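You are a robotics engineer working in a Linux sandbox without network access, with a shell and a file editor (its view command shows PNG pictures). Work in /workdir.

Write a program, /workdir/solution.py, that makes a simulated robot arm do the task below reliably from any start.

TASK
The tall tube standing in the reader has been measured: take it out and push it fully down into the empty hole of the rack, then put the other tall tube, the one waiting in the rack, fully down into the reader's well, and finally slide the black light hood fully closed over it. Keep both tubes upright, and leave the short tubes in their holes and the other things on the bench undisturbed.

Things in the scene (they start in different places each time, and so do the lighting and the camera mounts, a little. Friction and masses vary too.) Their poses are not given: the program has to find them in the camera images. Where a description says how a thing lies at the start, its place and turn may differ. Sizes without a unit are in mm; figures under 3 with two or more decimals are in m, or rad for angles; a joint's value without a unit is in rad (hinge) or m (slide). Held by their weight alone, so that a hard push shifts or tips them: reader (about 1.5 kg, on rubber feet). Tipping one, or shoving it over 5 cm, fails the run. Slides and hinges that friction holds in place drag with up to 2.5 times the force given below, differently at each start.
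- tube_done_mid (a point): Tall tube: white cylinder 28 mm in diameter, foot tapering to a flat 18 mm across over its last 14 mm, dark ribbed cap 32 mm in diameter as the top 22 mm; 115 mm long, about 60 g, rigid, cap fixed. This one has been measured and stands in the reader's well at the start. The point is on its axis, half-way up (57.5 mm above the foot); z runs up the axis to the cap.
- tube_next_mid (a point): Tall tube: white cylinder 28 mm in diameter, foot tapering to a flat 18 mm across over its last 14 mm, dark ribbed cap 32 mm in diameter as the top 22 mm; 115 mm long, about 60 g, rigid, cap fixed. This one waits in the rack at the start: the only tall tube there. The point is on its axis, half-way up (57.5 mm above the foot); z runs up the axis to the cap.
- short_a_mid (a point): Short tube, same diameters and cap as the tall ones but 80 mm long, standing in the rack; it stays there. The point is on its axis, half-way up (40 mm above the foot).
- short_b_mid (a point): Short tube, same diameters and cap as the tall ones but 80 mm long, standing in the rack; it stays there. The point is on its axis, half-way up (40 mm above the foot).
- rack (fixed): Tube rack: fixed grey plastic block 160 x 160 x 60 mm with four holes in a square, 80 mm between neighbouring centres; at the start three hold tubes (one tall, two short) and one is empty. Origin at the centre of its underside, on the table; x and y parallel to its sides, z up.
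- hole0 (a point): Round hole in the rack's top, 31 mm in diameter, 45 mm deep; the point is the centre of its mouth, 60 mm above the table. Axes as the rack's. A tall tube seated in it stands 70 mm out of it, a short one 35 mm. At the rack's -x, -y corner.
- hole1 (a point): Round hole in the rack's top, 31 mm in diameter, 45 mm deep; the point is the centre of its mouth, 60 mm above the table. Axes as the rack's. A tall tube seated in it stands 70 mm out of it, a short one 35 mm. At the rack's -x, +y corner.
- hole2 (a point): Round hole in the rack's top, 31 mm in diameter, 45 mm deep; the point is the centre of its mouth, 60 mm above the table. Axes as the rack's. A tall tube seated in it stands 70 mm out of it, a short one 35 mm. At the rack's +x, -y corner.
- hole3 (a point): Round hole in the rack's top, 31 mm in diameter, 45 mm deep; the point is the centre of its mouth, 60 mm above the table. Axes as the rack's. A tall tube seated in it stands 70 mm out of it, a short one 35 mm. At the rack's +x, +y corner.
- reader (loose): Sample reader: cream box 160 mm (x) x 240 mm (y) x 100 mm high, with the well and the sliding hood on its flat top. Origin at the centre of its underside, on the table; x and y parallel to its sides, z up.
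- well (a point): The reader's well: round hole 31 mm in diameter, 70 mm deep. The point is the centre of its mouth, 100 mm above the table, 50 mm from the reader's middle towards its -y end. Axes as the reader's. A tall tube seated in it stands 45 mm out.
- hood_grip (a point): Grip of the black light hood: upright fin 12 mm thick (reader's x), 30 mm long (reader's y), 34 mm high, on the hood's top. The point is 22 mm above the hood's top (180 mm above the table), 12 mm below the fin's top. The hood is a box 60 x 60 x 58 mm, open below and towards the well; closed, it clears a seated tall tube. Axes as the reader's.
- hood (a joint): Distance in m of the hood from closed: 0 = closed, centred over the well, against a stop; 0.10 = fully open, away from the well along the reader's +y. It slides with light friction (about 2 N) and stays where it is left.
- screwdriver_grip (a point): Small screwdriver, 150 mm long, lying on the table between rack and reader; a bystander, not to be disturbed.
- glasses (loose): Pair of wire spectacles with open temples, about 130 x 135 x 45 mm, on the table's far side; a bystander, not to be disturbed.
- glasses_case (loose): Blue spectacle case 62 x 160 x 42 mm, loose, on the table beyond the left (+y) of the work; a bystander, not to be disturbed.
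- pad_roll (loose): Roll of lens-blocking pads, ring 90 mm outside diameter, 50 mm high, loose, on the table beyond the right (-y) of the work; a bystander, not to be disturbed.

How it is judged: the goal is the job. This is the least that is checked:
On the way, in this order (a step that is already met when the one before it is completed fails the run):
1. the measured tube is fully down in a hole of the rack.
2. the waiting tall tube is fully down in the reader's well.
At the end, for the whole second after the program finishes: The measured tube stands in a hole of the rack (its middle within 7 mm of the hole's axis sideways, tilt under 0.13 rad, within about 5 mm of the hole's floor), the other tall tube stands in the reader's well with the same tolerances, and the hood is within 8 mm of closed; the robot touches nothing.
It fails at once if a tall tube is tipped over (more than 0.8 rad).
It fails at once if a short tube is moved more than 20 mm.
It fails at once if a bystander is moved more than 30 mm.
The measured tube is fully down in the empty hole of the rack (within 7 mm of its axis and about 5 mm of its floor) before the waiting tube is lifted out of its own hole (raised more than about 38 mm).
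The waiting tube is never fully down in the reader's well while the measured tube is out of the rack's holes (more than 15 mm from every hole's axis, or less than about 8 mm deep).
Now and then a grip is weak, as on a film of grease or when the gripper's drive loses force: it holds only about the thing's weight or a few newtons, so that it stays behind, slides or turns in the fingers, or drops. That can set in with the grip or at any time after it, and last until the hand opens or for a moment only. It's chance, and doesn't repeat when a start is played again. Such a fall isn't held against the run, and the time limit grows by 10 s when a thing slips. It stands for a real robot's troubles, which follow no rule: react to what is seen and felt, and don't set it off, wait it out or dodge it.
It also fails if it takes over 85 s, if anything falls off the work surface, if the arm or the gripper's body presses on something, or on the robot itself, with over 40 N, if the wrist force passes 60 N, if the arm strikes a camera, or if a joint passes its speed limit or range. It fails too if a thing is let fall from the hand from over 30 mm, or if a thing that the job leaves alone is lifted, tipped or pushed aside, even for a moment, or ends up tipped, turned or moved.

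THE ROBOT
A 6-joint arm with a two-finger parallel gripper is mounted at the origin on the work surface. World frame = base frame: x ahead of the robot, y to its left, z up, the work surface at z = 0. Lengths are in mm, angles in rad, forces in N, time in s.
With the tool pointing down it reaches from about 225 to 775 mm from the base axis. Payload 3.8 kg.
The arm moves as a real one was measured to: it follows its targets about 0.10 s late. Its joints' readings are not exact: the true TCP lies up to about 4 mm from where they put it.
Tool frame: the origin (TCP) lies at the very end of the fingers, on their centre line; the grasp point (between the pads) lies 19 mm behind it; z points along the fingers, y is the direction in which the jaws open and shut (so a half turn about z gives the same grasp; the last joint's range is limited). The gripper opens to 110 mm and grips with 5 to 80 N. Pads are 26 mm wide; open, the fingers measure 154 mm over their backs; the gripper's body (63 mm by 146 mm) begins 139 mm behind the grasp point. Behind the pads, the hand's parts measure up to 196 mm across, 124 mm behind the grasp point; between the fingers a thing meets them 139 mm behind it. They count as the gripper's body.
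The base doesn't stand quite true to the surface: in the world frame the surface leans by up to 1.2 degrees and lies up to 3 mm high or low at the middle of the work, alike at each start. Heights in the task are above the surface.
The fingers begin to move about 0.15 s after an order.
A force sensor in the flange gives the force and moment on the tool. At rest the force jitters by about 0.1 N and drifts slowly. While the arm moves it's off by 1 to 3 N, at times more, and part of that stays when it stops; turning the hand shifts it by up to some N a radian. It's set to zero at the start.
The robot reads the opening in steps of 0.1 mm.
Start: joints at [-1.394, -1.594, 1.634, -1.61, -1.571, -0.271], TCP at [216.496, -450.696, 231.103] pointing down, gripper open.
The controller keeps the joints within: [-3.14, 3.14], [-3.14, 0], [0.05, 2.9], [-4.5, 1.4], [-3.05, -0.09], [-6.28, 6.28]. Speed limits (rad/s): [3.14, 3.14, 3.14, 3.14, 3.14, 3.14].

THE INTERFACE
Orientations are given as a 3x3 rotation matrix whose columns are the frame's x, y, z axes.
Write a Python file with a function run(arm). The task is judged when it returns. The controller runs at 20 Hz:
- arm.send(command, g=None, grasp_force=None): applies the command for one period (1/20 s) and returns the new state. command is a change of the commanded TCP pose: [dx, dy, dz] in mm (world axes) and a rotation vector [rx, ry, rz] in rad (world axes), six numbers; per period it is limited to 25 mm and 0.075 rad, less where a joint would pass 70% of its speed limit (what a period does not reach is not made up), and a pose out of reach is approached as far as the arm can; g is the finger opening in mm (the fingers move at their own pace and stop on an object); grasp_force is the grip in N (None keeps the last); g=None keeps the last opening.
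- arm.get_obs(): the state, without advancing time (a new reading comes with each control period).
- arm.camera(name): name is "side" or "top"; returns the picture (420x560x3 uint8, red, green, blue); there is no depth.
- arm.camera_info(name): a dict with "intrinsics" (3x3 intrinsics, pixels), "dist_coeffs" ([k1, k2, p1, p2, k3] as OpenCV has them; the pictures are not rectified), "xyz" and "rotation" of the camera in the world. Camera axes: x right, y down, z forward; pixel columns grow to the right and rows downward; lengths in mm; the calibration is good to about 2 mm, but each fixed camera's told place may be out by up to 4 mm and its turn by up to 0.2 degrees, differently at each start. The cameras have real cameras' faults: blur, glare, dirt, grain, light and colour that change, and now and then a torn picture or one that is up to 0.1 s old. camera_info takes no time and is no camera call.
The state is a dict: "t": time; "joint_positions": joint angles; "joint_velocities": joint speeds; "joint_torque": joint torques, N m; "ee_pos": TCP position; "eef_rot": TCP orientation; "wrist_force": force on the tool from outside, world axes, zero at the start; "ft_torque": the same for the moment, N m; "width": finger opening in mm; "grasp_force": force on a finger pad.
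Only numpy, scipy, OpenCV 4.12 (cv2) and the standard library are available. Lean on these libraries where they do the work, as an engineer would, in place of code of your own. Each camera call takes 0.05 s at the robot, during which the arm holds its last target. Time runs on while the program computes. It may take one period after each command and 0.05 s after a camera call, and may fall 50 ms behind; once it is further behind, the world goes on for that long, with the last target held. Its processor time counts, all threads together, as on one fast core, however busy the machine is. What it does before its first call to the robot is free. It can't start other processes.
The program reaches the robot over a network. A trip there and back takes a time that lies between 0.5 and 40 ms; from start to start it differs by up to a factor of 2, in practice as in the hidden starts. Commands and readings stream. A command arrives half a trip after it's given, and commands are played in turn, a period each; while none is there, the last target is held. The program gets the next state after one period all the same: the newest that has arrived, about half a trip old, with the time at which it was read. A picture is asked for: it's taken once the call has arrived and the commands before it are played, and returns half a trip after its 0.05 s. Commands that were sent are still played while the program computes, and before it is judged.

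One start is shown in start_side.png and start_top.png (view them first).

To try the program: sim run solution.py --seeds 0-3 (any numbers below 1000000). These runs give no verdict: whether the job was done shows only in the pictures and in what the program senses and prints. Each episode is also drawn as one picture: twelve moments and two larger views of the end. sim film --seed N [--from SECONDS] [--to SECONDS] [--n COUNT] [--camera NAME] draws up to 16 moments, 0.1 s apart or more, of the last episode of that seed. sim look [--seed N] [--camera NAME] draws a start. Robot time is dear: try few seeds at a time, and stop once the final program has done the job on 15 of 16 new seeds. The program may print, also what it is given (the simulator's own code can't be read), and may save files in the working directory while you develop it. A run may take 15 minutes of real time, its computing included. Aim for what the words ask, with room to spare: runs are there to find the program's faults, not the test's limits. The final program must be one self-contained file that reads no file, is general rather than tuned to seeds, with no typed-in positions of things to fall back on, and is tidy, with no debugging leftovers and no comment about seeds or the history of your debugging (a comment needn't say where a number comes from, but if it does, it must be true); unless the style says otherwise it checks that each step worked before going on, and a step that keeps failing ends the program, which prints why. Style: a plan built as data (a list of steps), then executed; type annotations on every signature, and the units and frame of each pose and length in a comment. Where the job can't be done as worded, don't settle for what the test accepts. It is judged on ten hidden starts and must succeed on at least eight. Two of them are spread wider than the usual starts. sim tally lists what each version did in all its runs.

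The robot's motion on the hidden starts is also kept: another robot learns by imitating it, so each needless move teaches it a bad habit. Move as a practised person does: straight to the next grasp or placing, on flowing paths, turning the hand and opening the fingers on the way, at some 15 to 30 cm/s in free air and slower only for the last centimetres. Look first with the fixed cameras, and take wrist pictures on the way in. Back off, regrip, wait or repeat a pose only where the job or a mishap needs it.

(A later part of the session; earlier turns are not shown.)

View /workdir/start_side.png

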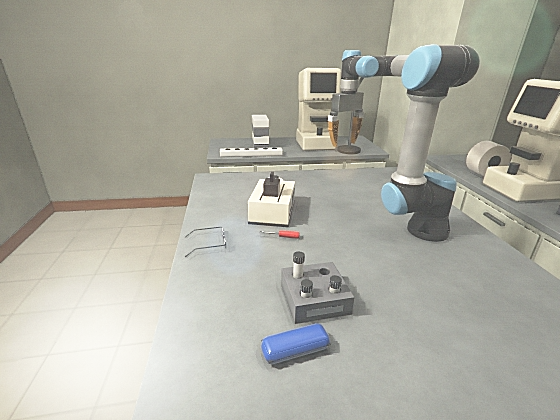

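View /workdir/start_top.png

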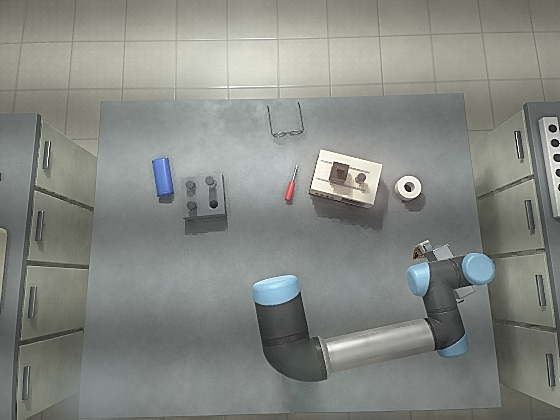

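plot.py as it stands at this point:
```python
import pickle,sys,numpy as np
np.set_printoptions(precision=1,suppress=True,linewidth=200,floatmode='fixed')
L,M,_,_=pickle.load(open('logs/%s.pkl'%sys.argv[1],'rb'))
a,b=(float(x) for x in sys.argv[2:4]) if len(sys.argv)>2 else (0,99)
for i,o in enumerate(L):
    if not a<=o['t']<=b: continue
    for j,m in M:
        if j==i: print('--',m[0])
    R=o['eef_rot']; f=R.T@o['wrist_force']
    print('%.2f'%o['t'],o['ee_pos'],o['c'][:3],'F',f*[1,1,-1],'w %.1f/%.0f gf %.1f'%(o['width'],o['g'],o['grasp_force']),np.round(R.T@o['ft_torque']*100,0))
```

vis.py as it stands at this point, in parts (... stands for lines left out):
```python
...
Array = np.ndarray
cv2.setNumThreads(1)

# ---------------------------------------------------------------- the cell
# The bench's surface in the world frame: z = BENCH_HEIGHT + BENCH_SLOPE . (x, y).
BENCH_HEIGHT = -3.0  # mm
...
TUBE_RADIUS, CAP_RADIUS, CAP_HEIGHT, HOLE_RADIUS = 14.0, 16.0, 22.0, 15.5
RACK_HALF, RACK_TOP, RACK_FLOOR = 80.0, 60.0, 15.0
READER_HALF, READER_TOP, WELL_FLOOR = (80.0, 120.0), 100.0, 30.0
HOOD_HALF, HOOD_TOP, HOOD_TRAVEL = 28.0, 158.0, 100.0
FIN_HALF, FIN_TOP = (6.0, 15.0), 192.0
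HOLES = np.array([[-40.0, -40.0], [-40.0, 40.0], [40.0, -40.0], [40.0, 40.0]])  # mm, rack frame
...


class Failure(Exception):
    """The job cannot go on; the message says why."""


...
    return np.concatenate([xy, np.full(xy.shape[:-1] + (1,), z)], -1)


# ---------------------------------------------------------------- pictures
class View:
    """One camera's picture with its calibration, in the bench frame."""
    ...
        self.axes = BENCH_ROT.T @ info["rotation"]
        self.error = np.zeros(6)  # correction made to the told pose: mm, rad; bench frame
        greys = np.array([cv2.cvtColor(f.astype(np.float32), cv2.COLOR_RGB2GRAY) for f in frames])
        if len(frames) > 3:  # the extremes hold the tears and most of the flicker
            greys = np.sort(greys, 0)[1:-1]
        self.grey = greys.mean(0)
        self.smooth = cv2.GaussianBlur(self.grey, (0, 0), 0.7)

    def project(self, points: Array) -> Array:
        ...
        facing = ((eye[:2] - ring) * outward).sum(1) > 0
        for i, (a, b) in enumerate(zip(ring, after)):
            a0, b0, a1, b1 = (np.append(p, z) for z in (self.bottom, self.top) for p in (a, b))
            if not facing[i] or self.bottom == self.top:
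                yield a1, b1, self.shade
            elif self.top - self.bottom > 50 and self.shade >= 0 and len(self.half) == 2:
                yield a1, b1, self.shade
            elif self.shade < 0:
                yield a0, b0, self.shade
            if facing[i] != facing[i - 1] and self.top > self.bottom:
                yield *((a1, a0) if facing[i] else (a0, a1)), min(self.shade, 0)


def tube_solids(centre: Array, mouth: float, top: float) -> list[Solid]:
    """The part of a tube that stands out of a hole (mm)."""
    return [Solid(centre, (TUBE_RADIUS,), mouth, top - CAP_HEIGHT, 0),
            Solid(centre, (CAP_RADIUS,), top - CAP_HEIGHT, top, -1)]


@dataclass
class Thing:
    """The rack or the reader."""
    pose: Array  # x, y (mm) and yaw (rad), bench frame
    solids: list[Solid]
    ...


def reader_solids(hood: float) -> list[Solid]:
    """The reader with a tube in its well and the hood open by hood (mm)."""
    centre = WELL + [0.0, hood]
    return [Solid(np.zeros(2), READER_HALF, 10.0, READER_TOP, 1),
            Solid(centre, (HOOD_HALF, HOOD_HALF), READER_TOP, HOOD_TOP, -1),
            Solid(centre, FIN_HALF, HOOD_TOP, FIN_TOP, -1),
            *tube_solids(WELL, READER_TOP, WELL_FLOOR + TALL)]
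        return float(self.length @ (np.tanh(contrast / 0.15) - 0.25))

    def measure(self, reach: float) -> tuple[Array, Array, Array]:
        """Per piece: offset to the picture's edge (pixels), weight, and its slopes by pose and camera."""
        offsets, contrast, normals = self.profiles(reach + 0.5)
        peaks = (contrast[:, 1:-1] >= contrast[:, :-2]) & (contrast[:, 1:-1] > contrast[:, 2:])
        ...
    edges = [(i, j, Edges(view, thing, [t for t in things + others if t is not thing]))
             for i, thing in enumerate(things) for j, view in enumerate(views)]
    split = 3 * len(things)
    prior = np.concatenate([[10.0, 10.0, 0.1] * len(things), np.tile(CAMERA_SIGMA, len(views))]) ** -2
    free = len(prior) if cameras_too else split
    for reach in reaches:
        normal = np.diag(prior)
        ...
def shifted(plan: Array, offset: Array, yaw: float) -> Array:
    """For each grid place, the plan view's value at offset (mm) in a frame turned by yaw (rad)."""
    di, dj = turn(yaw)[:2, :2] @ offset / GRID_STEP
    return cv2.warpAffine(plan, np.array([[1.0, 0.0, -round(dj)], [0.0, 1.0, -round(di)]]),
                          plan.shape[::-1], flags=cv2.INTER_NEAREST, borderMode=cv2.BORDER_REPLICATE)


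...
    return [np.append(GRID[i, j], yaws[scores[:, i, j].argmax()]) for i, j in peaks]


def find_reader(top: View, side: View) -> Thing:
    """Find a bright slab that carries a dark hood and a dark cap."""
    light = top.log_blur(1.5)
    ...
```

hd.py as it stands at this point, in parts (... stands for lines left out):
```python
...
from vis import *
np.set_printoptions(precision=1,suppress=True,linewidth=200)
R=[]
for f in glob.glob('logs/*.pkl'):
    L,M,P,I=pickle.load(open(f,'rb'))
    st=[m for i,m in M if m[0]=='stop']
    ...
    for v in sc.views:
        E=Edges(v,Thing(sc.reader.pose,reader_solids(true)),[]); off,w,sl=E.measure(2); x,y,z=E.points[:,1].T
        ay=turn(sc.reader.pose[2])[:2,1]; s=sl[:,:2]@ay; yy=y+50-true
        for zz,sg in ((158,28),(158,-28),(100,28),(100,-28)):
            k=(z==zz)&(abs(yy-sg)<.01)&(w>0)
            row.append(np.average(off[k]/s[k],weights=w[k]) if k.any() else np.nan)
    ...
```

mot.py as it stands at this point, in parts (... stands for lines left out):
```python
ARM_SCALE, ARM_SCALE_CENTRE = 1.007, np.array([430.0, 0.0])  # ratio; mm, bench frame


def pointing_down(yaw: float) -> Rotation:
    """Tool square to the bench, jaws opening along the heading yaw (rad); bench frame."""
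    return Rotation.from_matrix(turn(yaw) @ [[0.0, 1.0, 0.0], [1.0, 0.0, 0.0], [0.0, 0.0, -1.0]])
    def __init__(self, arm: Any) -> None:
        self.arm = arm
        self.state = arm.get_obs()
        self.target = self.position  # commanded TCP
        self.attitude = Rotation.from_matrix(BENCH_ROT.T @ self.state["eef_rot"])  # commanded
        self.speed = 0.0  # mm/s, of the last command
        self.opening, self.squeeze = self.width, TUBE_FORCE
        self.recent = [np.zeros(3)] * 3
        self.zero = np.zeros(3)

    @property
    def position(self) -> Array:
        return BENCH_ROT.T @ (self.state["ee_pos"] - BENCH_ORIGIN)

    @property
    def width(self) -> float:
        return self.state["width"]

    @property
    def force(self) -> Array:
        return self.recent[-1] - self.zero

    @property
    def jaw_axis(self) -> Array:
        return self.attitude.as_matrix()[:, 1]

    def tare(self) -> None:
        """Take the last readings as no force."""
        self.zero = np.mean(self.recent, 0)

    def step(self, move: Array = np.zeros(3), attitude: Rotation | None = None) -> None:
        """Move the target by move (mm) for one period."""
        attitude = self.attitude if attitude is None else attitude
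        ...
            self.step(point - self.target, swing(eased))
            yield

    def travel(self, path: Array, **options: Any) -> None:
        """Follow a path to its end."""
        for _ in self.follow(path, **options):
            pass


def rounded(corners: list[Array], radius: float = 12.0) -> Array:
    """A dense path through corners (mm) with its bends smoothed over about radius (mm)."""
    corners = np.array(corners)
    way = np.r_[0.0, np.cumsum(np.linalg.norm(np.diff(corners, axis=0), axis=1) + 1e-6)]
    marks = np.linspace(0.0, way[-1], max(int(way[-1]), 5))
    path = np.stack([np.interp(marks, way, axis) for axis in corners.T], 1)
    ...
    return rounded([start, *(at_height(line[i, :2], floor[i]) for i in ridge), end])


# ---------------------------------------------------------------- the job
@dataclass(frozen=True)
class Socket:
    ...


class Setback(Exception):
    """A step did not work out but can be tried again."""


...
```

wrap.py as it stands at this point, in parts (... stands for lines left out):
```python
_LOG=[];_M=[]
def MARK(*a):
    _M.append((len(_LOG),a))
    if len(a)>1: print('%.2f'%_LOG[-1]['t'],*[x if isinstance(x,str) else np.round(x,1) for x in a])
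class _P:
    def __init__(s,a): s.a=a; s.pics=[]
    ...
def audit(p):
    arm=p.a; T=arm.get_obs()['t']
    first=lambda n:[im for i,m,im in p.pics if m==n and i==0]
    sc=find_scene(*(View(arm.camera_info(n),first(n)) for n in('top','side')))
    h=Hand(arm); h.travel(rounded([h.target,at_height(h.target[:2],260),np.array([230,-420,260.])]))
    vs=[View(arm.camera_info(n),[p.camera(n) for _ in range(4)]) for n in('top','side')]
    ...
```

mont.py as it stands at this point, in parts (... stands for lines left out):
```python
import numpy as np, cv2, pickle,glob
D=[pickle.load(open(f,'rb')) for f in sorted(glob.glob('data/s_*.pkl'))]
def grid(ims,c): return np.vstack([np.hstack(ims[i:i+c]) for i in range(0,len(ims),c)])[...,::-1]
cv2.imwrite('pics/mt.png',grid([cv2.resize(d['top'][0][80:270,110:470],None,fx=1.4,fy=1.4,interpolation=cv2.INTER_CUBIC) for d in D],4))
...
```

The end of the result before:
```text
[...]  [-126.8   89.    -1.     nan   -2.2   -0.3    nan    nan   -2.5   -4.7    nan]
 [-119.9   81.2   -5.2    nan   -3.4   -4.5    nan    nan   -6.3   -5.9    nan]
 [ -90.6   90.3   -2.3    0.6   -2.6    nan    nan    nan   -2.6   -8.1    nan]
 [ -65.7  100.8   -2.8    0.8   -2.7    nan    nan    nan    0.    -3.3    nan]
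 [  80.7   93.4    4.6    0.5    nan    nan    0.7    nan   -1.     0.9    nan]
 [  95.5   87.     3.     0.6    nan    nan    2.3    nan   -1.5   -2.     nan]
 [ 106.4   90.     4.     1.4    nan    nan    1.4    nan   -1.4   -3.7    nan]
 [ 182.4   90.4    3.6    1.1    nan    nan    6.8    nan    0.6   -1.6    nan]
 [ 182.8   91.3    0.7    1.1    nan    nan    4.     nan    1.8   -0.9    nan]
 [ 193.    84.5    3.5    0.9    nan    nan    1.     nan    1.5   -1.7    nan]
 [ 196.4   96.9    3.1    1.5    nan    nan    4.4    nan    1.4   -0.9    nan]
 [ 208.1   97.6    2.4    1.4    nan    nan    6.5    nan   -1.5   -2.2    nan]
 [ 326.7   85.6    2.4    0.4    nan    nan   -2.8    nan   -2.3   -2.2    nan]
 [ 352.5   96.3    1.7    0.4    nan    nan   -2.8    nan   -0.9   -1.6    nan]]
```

```bash
cd /workdir; python3 plot.py 7173_10323 4 8.2 | cut -c1-130 | awk '{k=$0; sub(/.* w /,"",k); sub(/\[.*/,"",k); if(k!=p)print; p=k}'; echo;  python3 plot.py 7417_10392 4.4 8.5 | cut -c1-130 | awk '{k=$0; sub(/.* w /,"",k); sub(/\[.*/,"",k); if(k!=p)print; p=k}'
sed -i 's/HOOD_TRAVEL = 28.0/HOOD_TRAVEL = 30.0/; s/Solid(centre, (HOOD_HALF, HOOD_HALF), READER_TOP, HOOD_TOP/Solid(centre, (HOOD_HALF, HOOD_HALF), READER_TOP + 3.0, HOOD_TOP/' vis.py; sed -i 's/((158,28),(158,-28),(100,28),(100,-28))/((158,30),(158,-30),(103,30),(103,-30))/' hd.py;  OMP_NUM_THREADS=1 python3 hd.py
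```

```text
4.01 [ 450.0 -362.2  152.5] [-0.0 -0.1  7.5] F [ 1.0  1.1 -0.2] w 28.6/0 gf 21.1 [-5.0  1.0  1.0]
-- carry
4.06 [ 450.0 -362.3  160.0] [-0.0 -0.1  8.5] F [ 2.6 -0.4 -1.1] w 30.2/0 gf 5.6 [-2.0 -2.0  1.0]
4.11 [ 449.9 -362.4  167.7] [-0.0 -0.1 10.7] F [ 2.8  1.1 -1.6] w 30.5/0 gf 4.6 [-2.0 -2.0  2.0]
4.16 [ 449.8 -362.4  176.5] [ 0.1  0.2 12.9] F [ 2.8  1.1 -2.5] w 27.9/0 gf 20.0 [-1.0 -5.0  1.0]
4.21 [ 449.8 -362.3  187.0] [ 0.5  1.6 13.7] F [ 2.3  2.6 -3.8] w 27.7/0 gf 20.0 [-1.0 -5.0  1.0]
-- insert
6.86 [620.2 154.3 153.4] [ 0.0  0.0 -1.5] F [ 1.2  1.0 -1.9] w 27.7/0 gf 20.0 [-0.0  0.0  1.0]
7.81 [620.9 155.1 112.0] [ 0.0  0.1 -3.1] F [ 2.5  1.2 -0.4] w 27.9/0 gf 20.0 [-15.0  38.0   2.0]
8.06 [621.6 155.5 100.2] [-0.0 -0.0  1.5] F [ 2.3  0.5 13.4] w 27.7/0 gf 20.0 [22.0 26.0  3.0]
-- pushed
8.11 [621.7 155.6 100.4] [0.0 0.0 0.0] F [2.5 0.4 9.6] w 27.7/56 gf 20.0 [12.0 27.0  3.0]

4.42 [ 578.2 -282.1  146.4] [-0.0 -0.1  7.5] F [ 0.0 -0.0 -1.9] w 29.4/0 gf 20.0 [-1.0 -1.0  0.0]
-- carry
4.53 [ 578.1 -282.3  161.4] [-0.0 -0.1  8.6] F [-0.5 -0.7 -1.0] w 29.4/0 gf 20.0 [-1.0 -1.0 -0.0]
4.97 [ 583.6 -253.7  262.6] [ 1.3  6.9 11.4] F [-1.9 -0.9 -1.6] w 29.7/0 gf 9.1 [-0.0 -1.0 -0.0]
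5.03 [ 585.0 -246.8  274.4] [1.3 6.7 8.9] F [-2.1  0.8 -1.4] w 30.0/0 gf 7.9 [-2.0  0.0 -0.0]
5.08 [ 586.4 -240.0  285.4] [1.4 7.3 5.4] F [-0.1 -0.7  0.8] w 30.0/0 gf 7.7 [-1.0 -1.0 -1.0]
6.92 [673.8 205.5 174.3] [ 0.1  0.2 -7.1] F [0.3 0.1 1.0] w 28.6/0 gf 20.0 [-11.0  25.0  -0.0]
-- insert
7.08 [674.0 208.2 154.2] [ 0.0  0.0 -1.5] F [-0.8 -0.2 -2.5] w 28.6/0 gf 20.0 [-1.0  1.0 -1.0]
-- pushed
8.47 [674.7 208.1  98.5] [0.0 0.0 0.0] F [-1.2 -1.9  7.8] w 28.6/56 gf 20.0 [ 42.0 -26.0  -0.0]
[[-357.5   92.9   -2.9    nan    0.2    1.5    nan    nan  -12.7   -0.8    nan]
 [-308.9   83.5   -9.5    nan   -5.5   -0.1    nan    nan   -4.8   -4.6    nan]
 [-294.9   94.9   -4.9    nan   -1.2   -1.7    nan    nan   -1.2   -2.7    nan]
 [-273.4   89.9   -1.9    nan   -0.7   -4.3    nan    nan  -16.8   -0.2    nan]
 [-246.9   98.4   -6.4    nan   -3.2   -5.8    nan    nan   -1.2   -7.8    nan]
 [-228.6   99.1   -5.1    nan   -0.5   -4.8    nan    nan   -0.4   -0.6    nan]
 [-134.6   88.4   -0.4    nan   -0.3   -2.     nan    nan  -12.2   -2.2    nan]
 [-130.7   94.1   -0.1    nan   -0.7   -2.6    nan    nan    1.    -2.4    nan]
 [-127.    89.    -1.     nan   -0.3   -2.1    nan    nan   -1.3   -1.3    nan]
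 [-120.2   81.2   -5.2    nan   -1.3   -2.8    nan    nan   -4.8   -2.7    nan]
 [ -90.5   90.3   -2.3   -1.7   -0.8    nan    nan    nan   -1.4   -4.7    nan]
 [ -65.9  100.8   -2.8   -1.2   -0.6    nan    nan    nan    1.4   -0.3    nan]
 [  80.6   93.4    2.6   -1.6    nan    nan    2.2    nan    1.3    0.4    nan]
 [  95.4   87.     3.    -1.3    nan    nan    4.1    nan    0.4    0.4    nan]
 [ 106.2   90.     4.    -0.5    nan    nan    1.     nan    1.    -0.8    nan]
 [ 182.4   90.4    3.6   -0.7    nan    nan    0.3    nan    2.4    0.3    nan]
 [ 182.7   91.3    2.7   -0.6    nan    nan    5.8    nan    1.3    1.     nan]
 [ 192.8   84.5    3.5   -1.2    nan    nan    2.6    nan    5.     0.4    nan]
 [ 196.4   96.9    3.1   -0.6    nan    nan    5.9    nan    3.1    1.2    nan]
 [ 207.7   97.6    2.4   -0.4    nan    nan    5.7    nan    0.6    0.1    nan]
 [ 326.6   85.6    2.4   -1.7    nan    nan   -1.7    nan   -0.1   -0.5    nan]
 [ 352.3   96.3    1.7   -1.4    nan    nan   -1.5    nan    0.6   -0.4    nan]]
```

```bash
cd /workdir; cat > src.py <<'E'
"""Swap the tall tubes between a sample reader and a rack, then close the reader's hood.

The two fixed cameras locate rack and reader by fitting their known edges. Touch does the rest:
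the hand centres itself on what it grips, gives way as a tube enters a hole, and feels for the
hole's floor and for the hood's stop.

Units are mm, rad, N and s. Poses are in the bench frame unless a comment says otherwise: the
world frame, tilted and raised a little so that the work surface is z = 0.
"""
from __future__ import annotations

import itertools
from dataclasses import dataclass
from typing import Any, Callable, Iterator

import cv2
import numpy as np
from scipy import ndimage
from scipy.spatial import ConvexHull
from scipy.spatial.transform import Rotation, Slerp

Array = np.ndarray
cv2.setNumThreads(1)

# ------------------------------------------------------------------ the cell
# The work surface in the world frame, measured by touching it with the fingertips.
BENCH_ORIGIN = np.array([0.0, 0.0, -3.0])  # mm, world frame
BENCH_ROT = Rotation.from_rotvec([0.0109, -0.0045, 0.0]).as_matrix()  # bench axes, world frame
# The arm's readings spread a little wider than the cameras', measured by feeling for holes.
ARM_SCALE = 1.007
ARM_SCALE_CENTRE = np.array([430.0, 0.0])  # mm, bench frame: where the two agree
CAMERA_SIGMA = np.array([2.0, 2.0, 2.0, 0.0016, 0.0016, 0.0016])  # mm, rad: error of a told pose
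UP = np.array([0.0, 0.0, 1.0])

# Sizes in mm; tops and floors are heights above the bench.
TALL, SHORT = 115.0, 80.0
TUBE_RADIUS, CAP_RADIUS, CAP_HEIGHT, TAPER = 14.0, 16.0, 22.0, 14.0
RACK_HALF, RACK_TOP, RACK_FLOOR, HOLE_RADIUS = 80.0, 60.0, 15.0, 15.5
READER_HALF, READER_PLINTH, READER_TOP, WELL_FLOOR = (80.0, 120.0), 10.0, 100.0, 30.0
HOOD_HALF, HOOD_BOTTOM, HOOD_TOP, HOOD_TRAVEL = 30.0, 103.0, 158.0, 100.0
FIN_HALF, FIN_TOP = (6.0, 15.0), 192.0
HOLES = np.array([[-40.0, -40.0], [-40.0, 40.0], [40.0, -40.0], [40.0, 40.0]])  # mm, rack frame
WELL = np.array([0.0, -50.0])  # mm, reader frame

# The part of the bench that is searched (mm, bench frame).
GRID_STEP = 4.0
GRID = np.stack(np.meshgrid(np.arange(260.0, 840.0, GRID_STEP),
                            np.arange(-540.0, 540.0, GRID_STEP), indexing="ij"), -1)
LEAST_SUPPORT = 110.0  # pixels of outline that the pictures must show of a thing

# ------------------------------------------------------------------ how the hand works
PERIOD = 0.05  # s
FREE_SPEED, FEELING_SPEED, LANDING_SPEED = 280.0, 30.0, 15.0  # mm/s
ACCELERATION = 900.0  # mm/s^2
STRETCHED = (690.0, 770.0)  # mm from the base axis: the nearly straight arm must slow down
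FOOT_BELOW_TCP = 81.0  # mm, for a tall tube held by its cap
FIN_GRIP_HEIGHT = HOOD_TOP + 7.0  # mm, of the TCP
HAND_CLEARANCE, TUBE_CLEARANCE = 22.0, 35.0  # mm over obstacles; a held tube may have slid down
OPEN_FOR_TUBE, OPEN_FOR_FIN = 56.0, 38.0  # mm
WIDTH_ON_CAP, WIDTH_ON_FIN = 30.0, 11.0  # mm, as the gripper reads them
GENTLE_GRIP, TUBE_GRIP, FIN_GRIP = 5.0, 20.0, 40.0  # N
CONTACT_FORCE, JAM_FORCE = 5.0, 25.0  # N, upwards on the tool
LEAN_FORCE, STOP_FORCE = 12.0, 6.5  # N: down on the hood; against it, more than its drag
YIELD = 0.07  # mm per period for each N of sideways force
LEVER = 0.32  # m from the force sensor to about where the fingers or a held tube are pushed
# Where to try for a hole (mm, tool x and y); a tube that turns in the fingers swings along x.
SEARCH_OFFSETS = np.array([[0, 0], [8, 0], [-8, 0], [0, 7], [0, -7], [16, 0], [-16, 0],
                           [8, 7], [-8, 7], [8, -7], [-8, -7], [24, 0], [-24, 0]], float)


class Failure(Exception):
    """The job cannot go on; the message says why."""


class Setback(Exception):
    """A step did not work out but can be tried again."""


def turn(yaw: float) -> Array:
    """Rotation matrix for yaw (rad) about z."""
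    c, s = np.cos(yaw), np.sin(yaw)
    return np.array([[c, -s, 0.0], [s, c, 0.0], [0.0, 0.0, 1.0]])


def at_height(xy: Array, z: float) -> Array:
    """Points from their x, y and one height (mm, any upright frame)."""
    return np.concatenate([xy, np.full(xy.shape[:-1] + (1,), z)], -1)


E
python3 - <<'E'
v=open('vis.py').read(); m=open('mot.py').read()
s=open('src.py').read()
b=v[v.index('# ---------------------------------------------------------------- pictures'):v.index('def find_reader')]
b=b.replace("Solid(np.zeros(2), READER_HALF, 10.0,","Solid(np.zeros(2), READER_HALF, READER_PLINTH,").replace("READER_TOP + 3.0","HOOD_BOTTOM")
b=b.replace('''            if not facing[i] or self.bottom == self.top:
                yield a1, b1, self.shade
            elif self.top - self.bottom > 50 and self.shade >= 0 and len(self.half) == 2:
                yield a1, b1, self.shade
            elif self.shade < 0:
                yield a0, b0, self.shade
''','''            if facing[i] and self.shade < 0:  # of a dark solid only the silhouette shows
                yield a0, b0, self.shade
            elif not facing[i] or len(self.half) == 2:
                yield a1, b1, self.shade
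''')
b=b.replace('''        if len(frames) > 3:  # the extremes hold the tears and most of the flicker
            greys = np.sort(greys, 0)[1:-1]
        self.grey = greys.mean(0)
''','''        self.grey = np.sort(greys, 0)[1:-1].mean(0)  # the extremes hold tears and flicker
''')
b=b.replace('''class Thing:
    """The rack or the reader."""''','''class Thing:
    """Solids that share a frame."""''')
b=b.replace('''    """The reader with a tube in its well and the hood open by hood (mm)."""''','''    """Body, hood, fin and the tube in the well, with the hood open by hood (mm)."""''')
b=b.replace('''    """The part of a tube that stands out of a hole (mm)."""''','''    """The part of a tube that stands out of a hole (mm, the owner's frame)."""''')
b=b.replace("    prior = np.concatenate([[10.0, 10.0, 0.1] * len(things), np.tile(CAMERA_SIGMA, len(views))]) ** -2\n","    damping = [10.0, 10.0, 0.1] * len(things)  # mm, mm, rad\n    prior = np.concatenate([damping, np.tile(CAMERA_SIGMA, len(views))]) ** -2\n")
b=b.replace('''        """Per piece: offset to the picture's edge (pixels), weight, and its slopes by pose and camera."""''','''        """Per piece: the offset to the picture's edge (pixels), a weight, and the piece's slopes.

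        The slopes say how it moves with the thing's x, y, yaw and the camera's shift and turn.
        """''')
b=b.replace('''    return cv2.warpAffine(plan, np.array([[1.0, 0.0, -round(dj)], [0.0, 1.0, -round(di)]]),
                          plan.shape[::-1], flags=cv2.INTER_NEAREST, borderMode=cv2.BORDER_REPLICATE)''','''    move = np.array([[1.0, 0.0, -round(dj)], [0.0, 1.0, -round(di)]])
    return cv2.warpAffine(plan, move, plan.shape[::-1], flags=cv2.INTER_NEAREST,
                          borderMode=cv2.BORDER_REPLICATE)''')
s+=b
s+='''def find_reader(top: View, side: View) -> tuple[Array, float]:
    """Find a bright slab with a dark hood and cap; returns its pose and the hood's opening (mm)."""
    light = top.log_blur(1.5)
    slab, dark = top.plan_view(light, READER_TOP), top.plan_view(light, WELL_FLOOR + TALL)
    # Points just inside and just outside its top, and on hood and cap (mm, reader frame).
    rim = np.array(list(itertools.product((-62.0, 62.0), (-100.0, -35.0, 35.0, 100.0))))
    beyond = np.array([*itertools.product((-105.0, 105.0), (-70.0, 70.0)),
                       *itertools.product((-45.0, 45.0), (-145.0, 145.0))])
    spots = [WELL, WELL + [0.0, 0.85 * HOOD_TRAVEL]]
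    yaws = np.radians(np.arange(-180, 180, 8))
    scores = []
    for yaw in yaws:
        inside = np.array([shifted(slab, p, yaw) for p in rim])
        outside = np.mean([shifted(slab, p, yaw) for p in beyond], 0)
        scores.append(2 * inside.mean(0) + inside.min(0) - outside
                      - sum(shifted(dark, p, yaw) for p in spots))
    views = [top, side]
    bodies = [Thing(pose, reader_solids(0.0)[:1]) for pose in best_poses(np.array(scores), yaws, 6)]
    body = max(bodies, key=lambda thing: fit(views, [thing], [], [5, 4, 3, 2, 1.5]))
    fit(views, [body], [], [3, 2, 1.5], cameras_too=True)
    trials = itertools.product([body.pose, body.pose + [0.0, 0.0, np.pi]],
                               np.arange(48.0, HOOD_TRAVEL + 1, 4.0))
    return max(trials, key=lambda t: fit(views, [Thing(t[0], reader_solids(t[1]))], [], []))


def refine_hood(top: View, pose: Array, opening: float) -> float:
    """The hood's opening (mm) from the edges of its top, the only ones that show crisply."""
    for reach in (2.5, 2.0, 1.0):
        edges = Edges(top, Thing(pose, reader_solids(opening)[1:2]), [])
        offset, weight, slopes = edges.measure(reach)
        slope = slopes[:, :2] @ turn(pose[2])[:2, 1]
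        weight = weight * (edges.points[:, 1, 2] == HOOD_TOP)
        opening += (weight * slope) @ offset / ((weight * slope) @ slope + 0.01)
    return min(opening, HOOD_TRAVEL)


def find_rack(top: View, side: View, reader: Thing) -> tuple[Thing, int, int]:
    """Find a square of four dark spots; returns the rack, its empty hole and the tall tube's."""
    heights = (RACK_TOP, RACK_FLOOR + TALL - 6, RACK_FLOOR + SHORT - 6)  # mm: hole and caps
    plans = np.zeros((3, *GRID.shape[:2]), np.float32)
    for view, share in ((top, 1.0), (side, 0.6)):
        spots = np.tanh((view.log_blur(5.0) - view.log_blur(2.0)) / 0.15)
        plans += share * np.array([view.plan_view(spots, z) for z in heights])
    on_reader = np.abs(reader.from_bench(at_height(GRID, 0.0))[..., :2]) < np.add(READER_HALF, 20)
    plans[:, on_reader.all(-1)] = -1.0
    layouts = list(itertools.permutations(range(4), 2))
    yaws = np.radians(np.arange(-45, 45, 5))
    scores = np.zeros((len(layouts), len(yaws), *GRID.shape[:2]), np.float32)
    for k, yaw in enumerate(yaws):
        hole, tall, short = ([shifted(plan, p, yaw) for p in HOLES] for plan in plans)
        for n, (e, t) in enumerate(layouts):
            spots = np.array([hole[e], tall[t], *(short[i] for i in {0, 1, 2, 3} - {e, t})])
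            scores[n, k] = spots.sum(0) + 2 * spots.min(0)
    views = [top, side]
    racks = [Thing(pose, rack_solids(*layout)) for layout, score in zip(layouts, scores)
             for pose in best_poses(score, yaws, 2)]
    rack = max(racks, key=lambda thing: fit(views, [thing], [reader], [3, 2.5, 2, 1.5]))
    fit(views, [reader, rack], [], [2, 1.5, 1], cameras_too=True)
    racks = [Thing(rack.pose, rack_solids(*layout)) for layout in layouts]
    supports = [fit(views, [thing], [reader], []) for thing in racks]
    MARK('layouts', *[(layouts[i], round(supports[i])) for i in np.argsort(supports)[::-1][:3]])
    best = int(np.argmax(supports))
    return racks[best], *layouts[best]


@dataclass
class Scene:
    """What the cameras found."""
    reader: Thing
    rack: Thing
    empty: int  # the rack's empty hole
    tall: int  # the hole with the waiting tube
    hood: float  # mm from closed


def find_scene(top: View, side: View) -> Scene:
    """Locate the reader and the rack in both pictures."""
    views = [top, side]
    pose, hood = find_reader(top, side)
    reader = Thing(pose, reader_solids(refine_hood(top, pose, hood)))
    rack, empty, tall = find_rack(top, side, reader)
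    fit(views, [reader, rack], [], [1.5, 1, 1], cameras_too=True)
    for name, thing, other in (("reader", reader, rack), ("rack", rack, reader)):
        if fit(views, [thing], [other], []) < LEAST_SUPPORT:
            raise Setback(f"the {name} is not seen clearly")
    return Scene(reader, rack, empty, tall, refine_hood(top, reader.pose, hood))


# ------------------------------------------------------------------ moving
'''
h=m[m.index('def pointing_down'):m.index('# ---------------------------------------------------------------- the job')]
h=h.replace('''        self.target = self.position  # commanded TCP
''','''        self.target = self.position  # mm, commanded TCP
''').replace('''        self.opening, self.squeeze = self.width, TUBE_FORCE
        self.recent = [np.zeros(3)] * 3
        self.zero = np.zeros(3)
''','''        self.opening, self.squeeze = self.width, TUBE_GRIP  # mm, N; commanded
        self.recent = [np.zeros(3)] * 3  # N, the last force readings
        self.zero = np.zeros(3)  # N
''').replace('''    def position(self) -> Array:
''','''    def position(self) -> Array:
        """The TCP as read (mm)."""
''').replace('''    def width(self) -> float:
''','''    def width(self) -> float:
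        """The finger opening as read (mm)."""
''').replace('''    def force(self) -> Array:
''','''    def force(self) -> Array:
        """The force on the tool since the last tare (N)."""
''').replace('''    def jaw_axis(self) -> Array:
''','''    def jaw_axis(self) -> Array:
        """The direction in which the jaws open."""
''').replace("move: Array = np.zeros(3)","move: Array = 0 * UP")
h=h.replace('''    def travel(self, path: Array, **options: Any) -> None:
        """Follow a path to its end."""
        for _ in self.follow(path, **options):
            pass
''','''    def travel(self, path: Array, **options: Any) -> None:
        """Follow a path (mm) to its end."""
        for _ in self.follow(path, **options):
            pass

    def halt(self, direction: Array) -> None:
        """Take back the lead that the target has over the arm in a direction."""
        self.step(-direction * max((self.target - self.position) @ direction - 0.3, 0.0))
        self.speed = 0.0
''')
s+=h
s+='''# ------------------------------------------------------------------ the job
@dataclass(frozen=True, eq=False)
class Socket:
    """A hole of the rack, or the well."""
    name: str
    centre: Array  # x, y in mm, bench frame
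    mouth: float  # mm above the bench
    floor: float  # mm above the bench

    @classmethod
    def on(cls, thing: Thing, place: Array, name: str, mouth: float, floor: float) -> Socket:
        """The socket at a place (mm, the thing's frame), as the arm will find it."""
        seen = thing.to_bench(at_height(place, 0.0))[:2]
        return cls(name, ARM_SCALE_CENTRE + ARM_SCALE * (seen - ARM_SCALE_CENTRE), mouth, floor)

    @property
    def entry_height(self) -> float:
        """Height of the TCP (mm) when a held tube's foot is at the mouth."""
        return self.mouth + FOOT_BELOW_TCP

    @property
    def seated_height(self) -> float:
        """Height of the TCP (mm) when a held tube's foot is on the floor."""
        return self.floor + FOOT_BELOW_TCP


class Job:
    """The skills that the plan's steps are made of, and what is known of the bench."""

    def __init__(self, hand: Hand, scene: Scene) -> None:
        self.hand, self.scene = hand, scene
        self.well = Socket.on(scene.reader, WELL, "the well", READER_TOP, WELL_FLOOR)
        self.empty_hole, self.waiting_hole = (
            Socket.on(scene.rack, HOLES[i], f"hole {i}", RACK_TOP, RACK_FLOOR)
            for i in (scene.empty, scene.tall))
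        self.occupied = {self.well, self.waiting_hole}  # by tall tubes
        self.unsure: Socket | None = None  # where a tube should stand after a mishap
        self.felt = np.zeros(2)  # mm, from where things are seen to where they are felt
        # One attitude serves throughout: the jaws lie across the hood's track.
        self.attitude = min((pointing_down(scene.reader.pose[2] + flip) for flip in (0.0, np.pi)),
                            key=lambda option: (option * hand.attitude.inv()).magnitude())

    def obstacles(self) -> list[Thing]:
        """Reader, rack and tubes as they stand now."""
        scene = self.scene
        rack = scene.rack.solids[:1]
        for i in {0, 1, 2, 3} - {scene.empty, scene.tall}:
            rack += tube_solids(HOLES[i], RACK_TOP, RACK_FLOOR + SHORT)
        tubes = [solid for socket in self.occupied
                 for solid in tube_solids(socket.centre, socket.mouth, socket.floor + TALL)]
        return [Thing(scene.reader.pose, reader_solids(scene.hood)[:3]),
                Thing(scene.rack.pose, rack), Thing(np.zeros(3), tubes)]

    def note_felt(self, socket: Socket) -> None:
        """The jaws are centred on the socket: remember how far from its seen place that is."""
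        jaw = self.hand.jaw_axis[:2]
        self.felt = jaw * ((self.hand.target[:2] - socket.centre) @ jaw)

    def grip(self, size: float, squeeze: float) -> None:
        """Close gently on something size mm thick, centre on it, then squeeze (N)."""
        hand = self.hand
        hand.squeeze = GENTLE_GRIP
        for tick in range(50):
            hand.opening = max(hand.opening - 3.0, size - 12.0, 0.0)
            if tick < 5:  # the arm comes to rest before the fingers arrive
                hand.step()
                hand.tare()
                continue
            push = hand.force @ hand.jaw_axis
            towards = hand.jaw_axis * np.sign(push) * (abs(push) > 0.6)
            to_go = (hand.width - size) / 2 + 0.7 - (hand.target - hand.position) @ towards
            hand.step(towards * np.clip(to_go, 0.0, 1.5))
            if hand.width < size + 1.0:
                break
        hand.opening, hand.squeeze = 0.0, squeeze
        for tick in range(20):
            hand.step(hand.give_way())
            if tick >= 2 and np.linalg.norm(hand.force[:2]) < 1.0:
                break
        if abs(hand.width - size) > 4.0:
            raise Setback(f"the fingers closed to {hand.width:.0f} mm, not {size:.0f} mm")

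    def release(self, opening: float, clear: float) -> None:
        """Open the fingers to opening and return as soon as they pass clear (mm)."""
        self.hand.opening = opening
        for _ in range(30):
            self.hand.step()
            if self.hand.width > clear:
                return
        raise Failure("the fingers do not open")

    def check_held(self) -> None:
        """Make sure that a tube is still between the fingers."""
        if self.hand.width < WIDTH_ON_CAP - 8.0:
            raise Setback("the tube slipped out of the fingers")

    def grip_tube(self, socket: Socket) -> None:
        """Go to the tube in the socket and grip its cap; after a mishap, feel the way down."""
        hand = self.hand
        grip = at_height(socket.centre + self.felt, socket.seated_height)
        wary = socket is self.unsure
        enter = socket.floor + TALL + HAND_CLEARANCE
        end = at_height(grip[:2], min(enter, hand.target[2])) if wary else grip
        MARK('approach')
        hand.travel(hop(hand.target, end, 0.0, enter + 6.0, self.obstacles(), 40.0, HAND_CLEARANCE),
                    attitude=self.attitude, opening=OPEN_FOR_TUBE)
        if wary:
            hand.tare()
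            while (left := hand.target[2] - grip[2]) > 0.01:
                hand.step(-UP * min(left, FEELING_SPEED * PERIOD))
                if hand.force[2] > 2 * CONTACT_FORCE:
                    hand.halt(-UP)
                    raise Failure(f"the tube does not stand in {socket.name} after its slip")
        MARK('close')
        self.grip(WIDTH_ON_CAP, TUBE_GRIP)
        self.note_felt(socket)

    def carry(self, source: Socket, target: Socket) -> None:
        """Draw the gripped tube out of the source and bring its foot to just above the target."""
        hand = self.hand
        MARK('lift')
        while hand.target[2] < source.entry_height - TAPER:
            hand.step(hand.give_way(1.0) + UP * min(hand.speed + 35.0, 150.0) * PERIOD)
            self.check_held()
        self.occupied.discard(source)
        MARK('carry', self.felt)
        above = at_height(hand.target[:2] + target.centre - source.centre, target.entry_height + 7)
        path = hop(hand.target, above, source.entry_height + TUBE_CLEARANCE,
                   above[2] + TUBE_CLEARANCE, self.obstacles(), 2 * CAP_RADIUS,
                   FOOT_BELOW_TCP + TUBE_CLEARANCE)
        for _ in hand.follow(path, end_speed=FEELING_SPEED):
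            self.check_held()
            if hand.force[2] > 2 * CONTACT_FORCE and np.linalg.norm((hand.target - above)[:2]) < 5:
                return  # a tube that has slid down meets the rim early

    def push_down(self, socket: Socket) -> bool:
        """Lower the held tube to the floor, giving way sideways; False if the rim stops it."""
        hand = self.hand
        lifts = []  # N, upward force in each period
        for tick in range(200):
            depth = socket.entry_height - hand.position[2]
            left = hand.target[2] - socket.seated_height
            blocked = hand.force[2] > CONTACT_FORCE
            if blocked and depth < TAPER + 2.0:
                hand.halt(-UP)
                MARK('rim', depth, hand.force)
                return False
            if left < -4.0 or (blocked and left < 3.0):
                MARK('pushed', left, hand.force, np.mean(lifts[-4:] or [0]), np.median(lifts[-20:] or [0]))
                # A weak grip lets the tube slide up, and the floor shows only as a slight rise.
                if not blocked and np.mean(lifts[-4:]) < np.median(lifts[-20:]) + 0.6:
                    raise Setback(f"the floor of {socket.name} was not felt")
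                hand.halt(-UP)
                return True
            if hand.force[2] > JAM_FORCE and hand.squeeze == GENTLE_GRIP and hand.speed < 1.0:
                break
            if tick < 6 and depth < 0.0:  # still in the air, at a steady speed
                hand.tare()
            speed = np.clip(7 * left, LANDING_SPEED, min(110.0, hand.speed + 25.0))
            if hand.target[2] > socket.entry_height - TAPER:
                speed = FEELING_SPEED
            if blocked:  # it has slid or turned in the fingers: ease the grip to let it settle
                hand.squeeze = GENTLE_GRIP
                speed = FEELING_SPEED * (hand.force[2] < JAM_FORCE)
            speed *= np.clip(1.5 - np.linalg.norm(hand.force[:2]) / 3, 0.2, 1.0)
            hand.step(hand.give_way() - UP * speed * PERIOD)
            lifts.append(hand.force[2])
            self.check_held()
        hand.halt(-UP)
        raise Setback(f"the tube jams in {socket.name}")

    def insert(self, socket: Socket) -> None:
        """Seat the held tube; if it lands on the rim, feel round for the hole."""
        hand = self.hand
        aim, tool_axes = hand.target[:2], self.attitude.as_matrix()[:2, :2]
        MARK('insert')
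        for offset in SEARCH_OFFSETS:
            if offset.any():
                height = hand.target[2] + 10.0
                hand.travel(rounded([hand.target, at_height(hand.target[:2], height),
                                     at_height(aim + tool_axes @ offset, height)], 2.0))
            if self.push_down(socket):
                self.note_felt(socket)
                return
        raise Failure(f"the tube does not go into {socket.name}")

    def transfer(self, source: Socket, target: Socket) -> None:
        """Move a tall tube from one socket to another; after a mishap, go on from where it is."""
        hand = self.hand
        try:
            if self.unsure is target:
                self.grip_tube(target)
            else:
                self.grip_tube(source)
                self.carry(source, target)
            self.insert(target)
        except Setback as setback:
            below = [socket for socket in (source, target)
                     if np.linalg.norm(hand.position[:2] - socket.centre) < 2 * HOLE_RADIUS]
            if not below:
                raise Failure(f"{setback} away from any hole; a fallen tube is not picked up")
            self.unsure = below[0]
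            self.occupied.add(self.unsure)
            self.release(OPEN_FOR_TUBE, OPEN_FOR_TUBE - 6.0)
            raise
        self.unsure = None
        self.occupied.add(target)
        self.release(OPEN_FOR_TUBE, WIDTH_ON_CAP + 3.0)

    def close_hood(self) -> None:
        """Grip the hood's fin, slide the hood to its stop and let go."""
        hand, scene = self.hand, self.scene
        closing = -turn(scene.reader.pose[2])[:, 1]
        grip = at_height(self.well.centre + self.felt, FIN_GRIP_HEIGHT) - closing * scene.hood
        MARK('to hood')
        # Once over the hood's top, the open fingers pass on either side of the fin.
        corners = [hand.target, grip]
        if hand.target[2] < HOOD_TOP:
            corners.insert(1, at_height(hand.target[:2], HOOD_TOP + HAND_CLEARANCE))
        hand.travel(rounded(corners), opening=OPEN_FOR_FIN)
        MARK('close')
        try:
            self.grip(WIDTH_ON_FIN, FIN_GRIP)
            MARK('slide')
            self.slide_hood(closing)
        except Setback:
            self.release(OPEN_FOR_FIN, OPEN_FOR_FIN - 6.0)
            raise
        self.release(OPEN_FOR_FIN, WIDTH_ON_FIN + 3.0)

    def slide_hood(self, closing: Array) -> None:
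        """Slide the gripped hood shut, leaning on it so that the reader stays where it is."""
        hand, scene = self.hand, self.scene
        start, opening, speed = hand.target, scene.hood, 0.0
        while (left := opening - (hand.target - start) @ closing) > -14.0:
            speed = np.clip(7 * (left - 2.0), LANDING_SPEED, min(150.0, speed + 30.0))
            side = hand.jaw_axis * (hand.give_way(0.0) @ hand.jaw_axis)
            sink = np.clip(0.02 * (LEAN_FORCE - hand.force[2]), -0.3, 0.3)  # mm
            sink = min(sink, hand.target[2] - start[2] + 3.0)
            hand.step(side - UP * sink + closing * speed * PERIOD)
            still_open = opening - (hand.position - start) @ closing
            if hand.width < WIDTH_ON_FIN - 5.0:  # the fin has just left the pads' trailing edge
                scene.hood = min(still_open + 2 * FIN_HALF[1] + 0.1 * speed, opening)
                raise Setback("the hood's fin slipped out of the fingers")
            if -hand.force @ closing > STOP_FORCE + 0.02 * speed:
                MARK('stop', opening, still_open, hand.force)
                hand.halt(closing)
                scene.hood = max(still_open, 0.0)
                if still_open > 10.0:
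                    raise Setback(f"the hood sticks {still_open:.0f} mm short of closed")
                return
        scene.hood = 7.0  # mm; the fin is still between the pads, so it is not far off
        raise Setback("the hood's stop was not felt")

    def withdraw(self) -> None:
        """Lift the open hand clear of the fin."""
        hand = self.hand
        hand.travel(rounded([hand.target, at_height(hand.target[:2], FIN_TOP + HAND_CLEARANCE)]))
        for _ in range(10):
            hand.step()
            if hand.position[2] > FIN_TOP + HAND_CLEARANCE - 2.0:
                return
        raise Setback("the hand did not rise")


# ------------------------------------------------------------------ the plan
@dataclass(frozen=True)
class Step:
    """One line of the plan: a skill and what it is applied to."""
    name: str
    skill: Callable[..., Any]
    arguments: tuple[Any, ...] = ()
    tries: int = 4


def look(arm: Any) -> Scene:
    """Take a few pictures with each camera and find the things in them."""
    return find_scene(*(View(arm.camera_info(name), [arm.camera(name) for _ in range(4)])
                        for name in ("top", "side")))


def make_plan(job: Job) -> list[Step]:
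    """The job as a list of steps."""
    return [
        Step("move the measured tube to the rack", job.transfer, (job.well, job.empty_hole)),
        Step("move the waiting tube to the reader", job.transfer, (job.waiting_hole, job.well)),
        Step("close the hood", job.close_hood),
        Step("withdraw", job.withdraw),
    ]


def execute(step: Step) -> Any:
    """Carry out a step, again after each setback, and return its result."""
    for _ in range(step.tries):
        try:
            return step.skill(*step.arguments)
        except Setback as setback:
            print(f"{step.name}: {setback}")
    raise Failure(f"could not {step.name} in {step.tries} tries")


def run(arm: Any) -> None:
    """Look, plan, and do the job."""
    try:
        scene = execute(Step("find the reader and the rack", look, (arm,)))
        for step in make_plan(Job(Hand(arm), scene)):
            execute(step)
    except Failure as failure:
        print(f"Stopped: {failure}")
    else:
        print("Done: both tubes are seated and the hood is at its stop.")
'''
s=s.replace('# ---------------------------------------------------------------- ','# ------------------------------------------------------------------ ')
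open('src.py','w').write(s)
w=open('wrap.py').read()
w=w.replace("if len(a)>1: print","if len(a)>1 and _LOG and a[0]!='layouts': print")
w=w.replace("sc=find_scene(*(View(arm.camera_info(n),first(n)) for n in('top','side')))","V=[View(arm.camera_info(n),first(n)) for n in('top','side')]; sc=find_scene(*V); sc.views=V")
open('wrap.py','w').write(w)
E
cat > hd.py <<'E'
import pickle,glob,time
import src; from src import *
np.set_printoptions(precision=1,suppress=True,linewidth=200)
MM=[]; src.MARK=lambda *a:MM.append(a)
R=[]
for f in glob.glob('logs/*.pkl'):
    L,M,P,I=pickle.load(open(f,'rb'))
    st=[m for i,m in M if m[0]=='stop']
    if not st: continue
    sc=find_scene(*(View(I[n],[im for i,m,im in P if m==n and i==0]) for n in('top','side')))
    R.append(sc.hood-st[0][1]+st[0][2])
print(np.array(R))
for k,f in enumerate(sorted(glob.glob('data/s_*.pkl'))):
    d=pickle.load(open(f,'rb')); V=[View(d[n+'_info'],d[n]) for n in('top','side')]; t=time.process_time(); sc=find_scene(*V)
    print(k,sc.reader.pose,round(sc.hood),MM[-1][1:],MM[-1][1][1]-MM[-1][2][1],round(fit(V,[sc.reader],[sc.rack],[])),'%.2f'%(time.process_time()-t))
E
OMP_NUM_THREADS=1 python3 hd.py
```

```text
[-1.6 -0.9 -1.  -0.4 -0.9 -1.6 -1.9 -0.3  0.3 -1.  -0.9 -1.  -2.1 -1.5  0.1 -0.4 -0.9  0.5 -0.2 -2.  -1.  -4.8]
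0 [439.2 273.2  -0.3] 87 (((3, 2), 236), ((3, 0), 186), ((1, 2), 185)) 50 375 0.61
1 [ 576.  -283.7    0.3] 95 (((2, 1), 234), ((0, 1), 197), ((2, 0), 194)) 37 337 0.61
2 [400.2 245.8  -0.2] 98 (((2, 1), 193), ((0, 1), 150), ((2, 0), 139)) 43 410 0.61
3 [ 572.6 -241.6    0. ] 91 (((1, 0), 263), ((2, 0), 206), ((3, 0), 206)) 57 314 0.60
4 [655.9 182.8  -0.3] 89 (((0, 1), 210), ((3, 1), 189), ((2, 1), 178)) 21 397 0.62
5 [ 567.  -248.2   -0.1] 96 (((1, 2), 255), ((1, 0), 199), ((1, 3), 195)) 56 267 0.63
6 [593.2 183.2  -0.1] 90 (((2, 0), 233), ((1, 0), 186), ((2, 1), 184)) 47 432 0.62
7 [510.3 -90.8  -0.2] 89 (((1, 0), 303), ((1, 3), 245), ((1, 2), 244)) 58 292 0.61
8 [496.8 193.3   0.2] 83 (((3, 0), 264), ((3, 2), 223), ((2, 0), 220)) 41 438 0.62
9 [ 571.2 -229.1    0.2] 99 (((2, 1), 269), ((2, 0), 208), ((3, 1), 205)) 61 253 0.62
10 [597.6  95.8  -0.2] 86 (((0, 2), 229), ((1, 2), 182), ((0, 3), 179)) 47 394 0.62
11 [410.  327.   -0.3] 83 (((0, 1), 167), ((2, 1), 142), ((3, 1), 137)) 25 361 0.61
12 [ 527.5 -130.9    6.1] 94 (((3, 0), 312), ((3, 1), 268), ((2, 0), 268)) 44 334 0.61
13 [590.5 -65.8  -0.1] 100 (((3, 1), 325), ((3, 0), 275), ((3, 2), 274)) 50 392 0.62
14 [ 656.6 -120.5    0.2] 80 (((3, 0), 294), ((3, 1), 240), ((1, 0), 239)) 54 244 0.61
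15 [522.1 352.5  -0.3] 95 (((2, 3), 202), ((1, 3), 193), ((0, 3), 188)) 9 512 0.61
16 [ 433.8 -135.    -0.1] 89 (((1, 0), 258), ((1, 2), 239), ((1, 3), 230)) 19 309 0.61
17 [582.3 197.8  -0.1] 96 (((3, 0), 238), ((3, 1), 193), ((3, 2), 192)) 45 394 0.63
18 [ 461.5 -309.4    6. ] 79 (((2, 3), 235), ((2, 0), 195), ((0, 3), 192)) 40 208 0.63
19 [ 590.6 -273.7   -0.3] 89 (((0, 2), 287), ((0, 3), 259), ((3, 2), 254)) 28 317 0.63
20 [ 472.1 -357.8    0. ] 93 (((3, 1), 272), ((3, 0), 254), ((3, 2), 242)) 18 303 0.62
21 [583.5 106.8  -0.2] 89 (((3, 2), 253), ((3, 1), 207), ((0, 2), 206)) 46 372 0.65
22 [ 454.  -127.1    0.1] 89 (((0, 2), 284), ((0, 3), 234), ((3, 2), 221)) 50 353 0.65
23 [449.7 208.2  -0.2] 97 (((0, 3), 208), ((2, 3), 180), ((1, 3), 171)) 28 432 0.61
24 [ 490.4 -296.     0. ] 95 (((1, 2), 262), ((0, 2), 202), ((3, 2), 197)) 60 330 0.64
25 [504.1  81.1  -0.1] 91 (((3, 1), 216), ((0, 1), 195), ((2, 1), 185)) 21 384 0.62
26 [461.4 247.2   0.1] 83 (((2, 3), 188), ((0, 3), 156), ((2, 1), 156)) 32 330 0.62
27 [ 487.4 -272.2   -0.1] 93 (((3, 0), 311), ((3, 2), 251), ((2, 0), 248)) 60 377 0.60
28 [452.5 289.5  -0.3] 94 (((1, 3), 215), ((2, 3), 190), ((0, 3), 190)) 25 480 0.60
29 [485.4 202.8   6.1] 99 (((0, 1), 205), ((2, 1), 173), ((3, 1), 156)) 32 364 0.59
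30 [608.8 276.4   0.1] 81 (((3, 2), 202), ((3, 1), 181), ((1, 2), 179)) 21 437 0.61
31 [ 510.2 -306.3   -0. ] 92 (((0, 3), 234), ((0, 2), 193), ((2, 3), 186)) 41 242 0.60
32 [ 456.1 -189.3   -0.1] 83 (((1, 2), 276), ((1, 3), 232), ((1, 0), 225)) 44 319 0.62
33 [ 432.4 -321.9    6.1] 89 (((1, 3), 281), ((1, 0), 233), ((1, 2), 232)) 48 327 0.65
34 [487.6 341.    0.1] 79 (((3, 2), 256), ((1, 2), 231), ((0, 2), 226)) 25 465 0.64
35 [ 572.5 -321.1    0.3] 100 (((3, 1), 268), ((3, 0), 230), ((3, 2), 224)) 38 334 0.60
36 [548.5 157.7  -0.1] 84 (((3, 0), 226), ((1, 0), 182), ((2, 0), 179)) 44 426 0.64
37 [ 579.9 -154.2    0.1] 80 (((1, 2), 272), ((1, 0), 223), ((0, 2), 221)) 49 298 0.62
38 [449.9  89.5   0.1] 90 (((1, 0), 230), ((3, 0), 202), ((2, 0), 193)) 28 372 0.63
39 [ 648.4 -132.4    6.2] 97 (((0, 2), 196), ((0, 3), 161), ((1, 2), 160)) 35 369 0.65
40 [ 564.8 -254.9    6. ] 89 (((0, 3), 278), ((2, 3), 236), ((0, 1), 223)) 42 367 0.63
41 [534.  213.    0.2] 87 (((2, 1), 208), ((0, 1), 174), ((2, 0), 172)) 34 438 0.63
42 [595.9 118.6   0.1] 83 (((2, 3), 227), ((0, 3), 188), ((3, 2), 184)) 39 332 0.62
43 [437.9 259.3   0.2] 80 (((3, 2), 244), ((3, 1), 210), ((0, 2), 209)) 34 390 0.62
44 [546.6 173.6   0.3] 85 (((0, 2), 180), ((1, 2), 126), ((0, 1), 123)) 54 327 0.61
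45 [608.7 168.5   0.2] 87 (((1, 2), 218), ((0, 2), 179), ((3, 2), 174)) 39 410 0.62
46 [502.5 194.8   0.1] 89 (((2, 3), 207), ((1, 3), 165), ((0, 3), 165)) 42 423 0.62
47 [530.8 138.5  -0.2] 99 (((1, 2), 228), ((0, 2), 182), ((3, 2), 178)) 46 414 0.61
```

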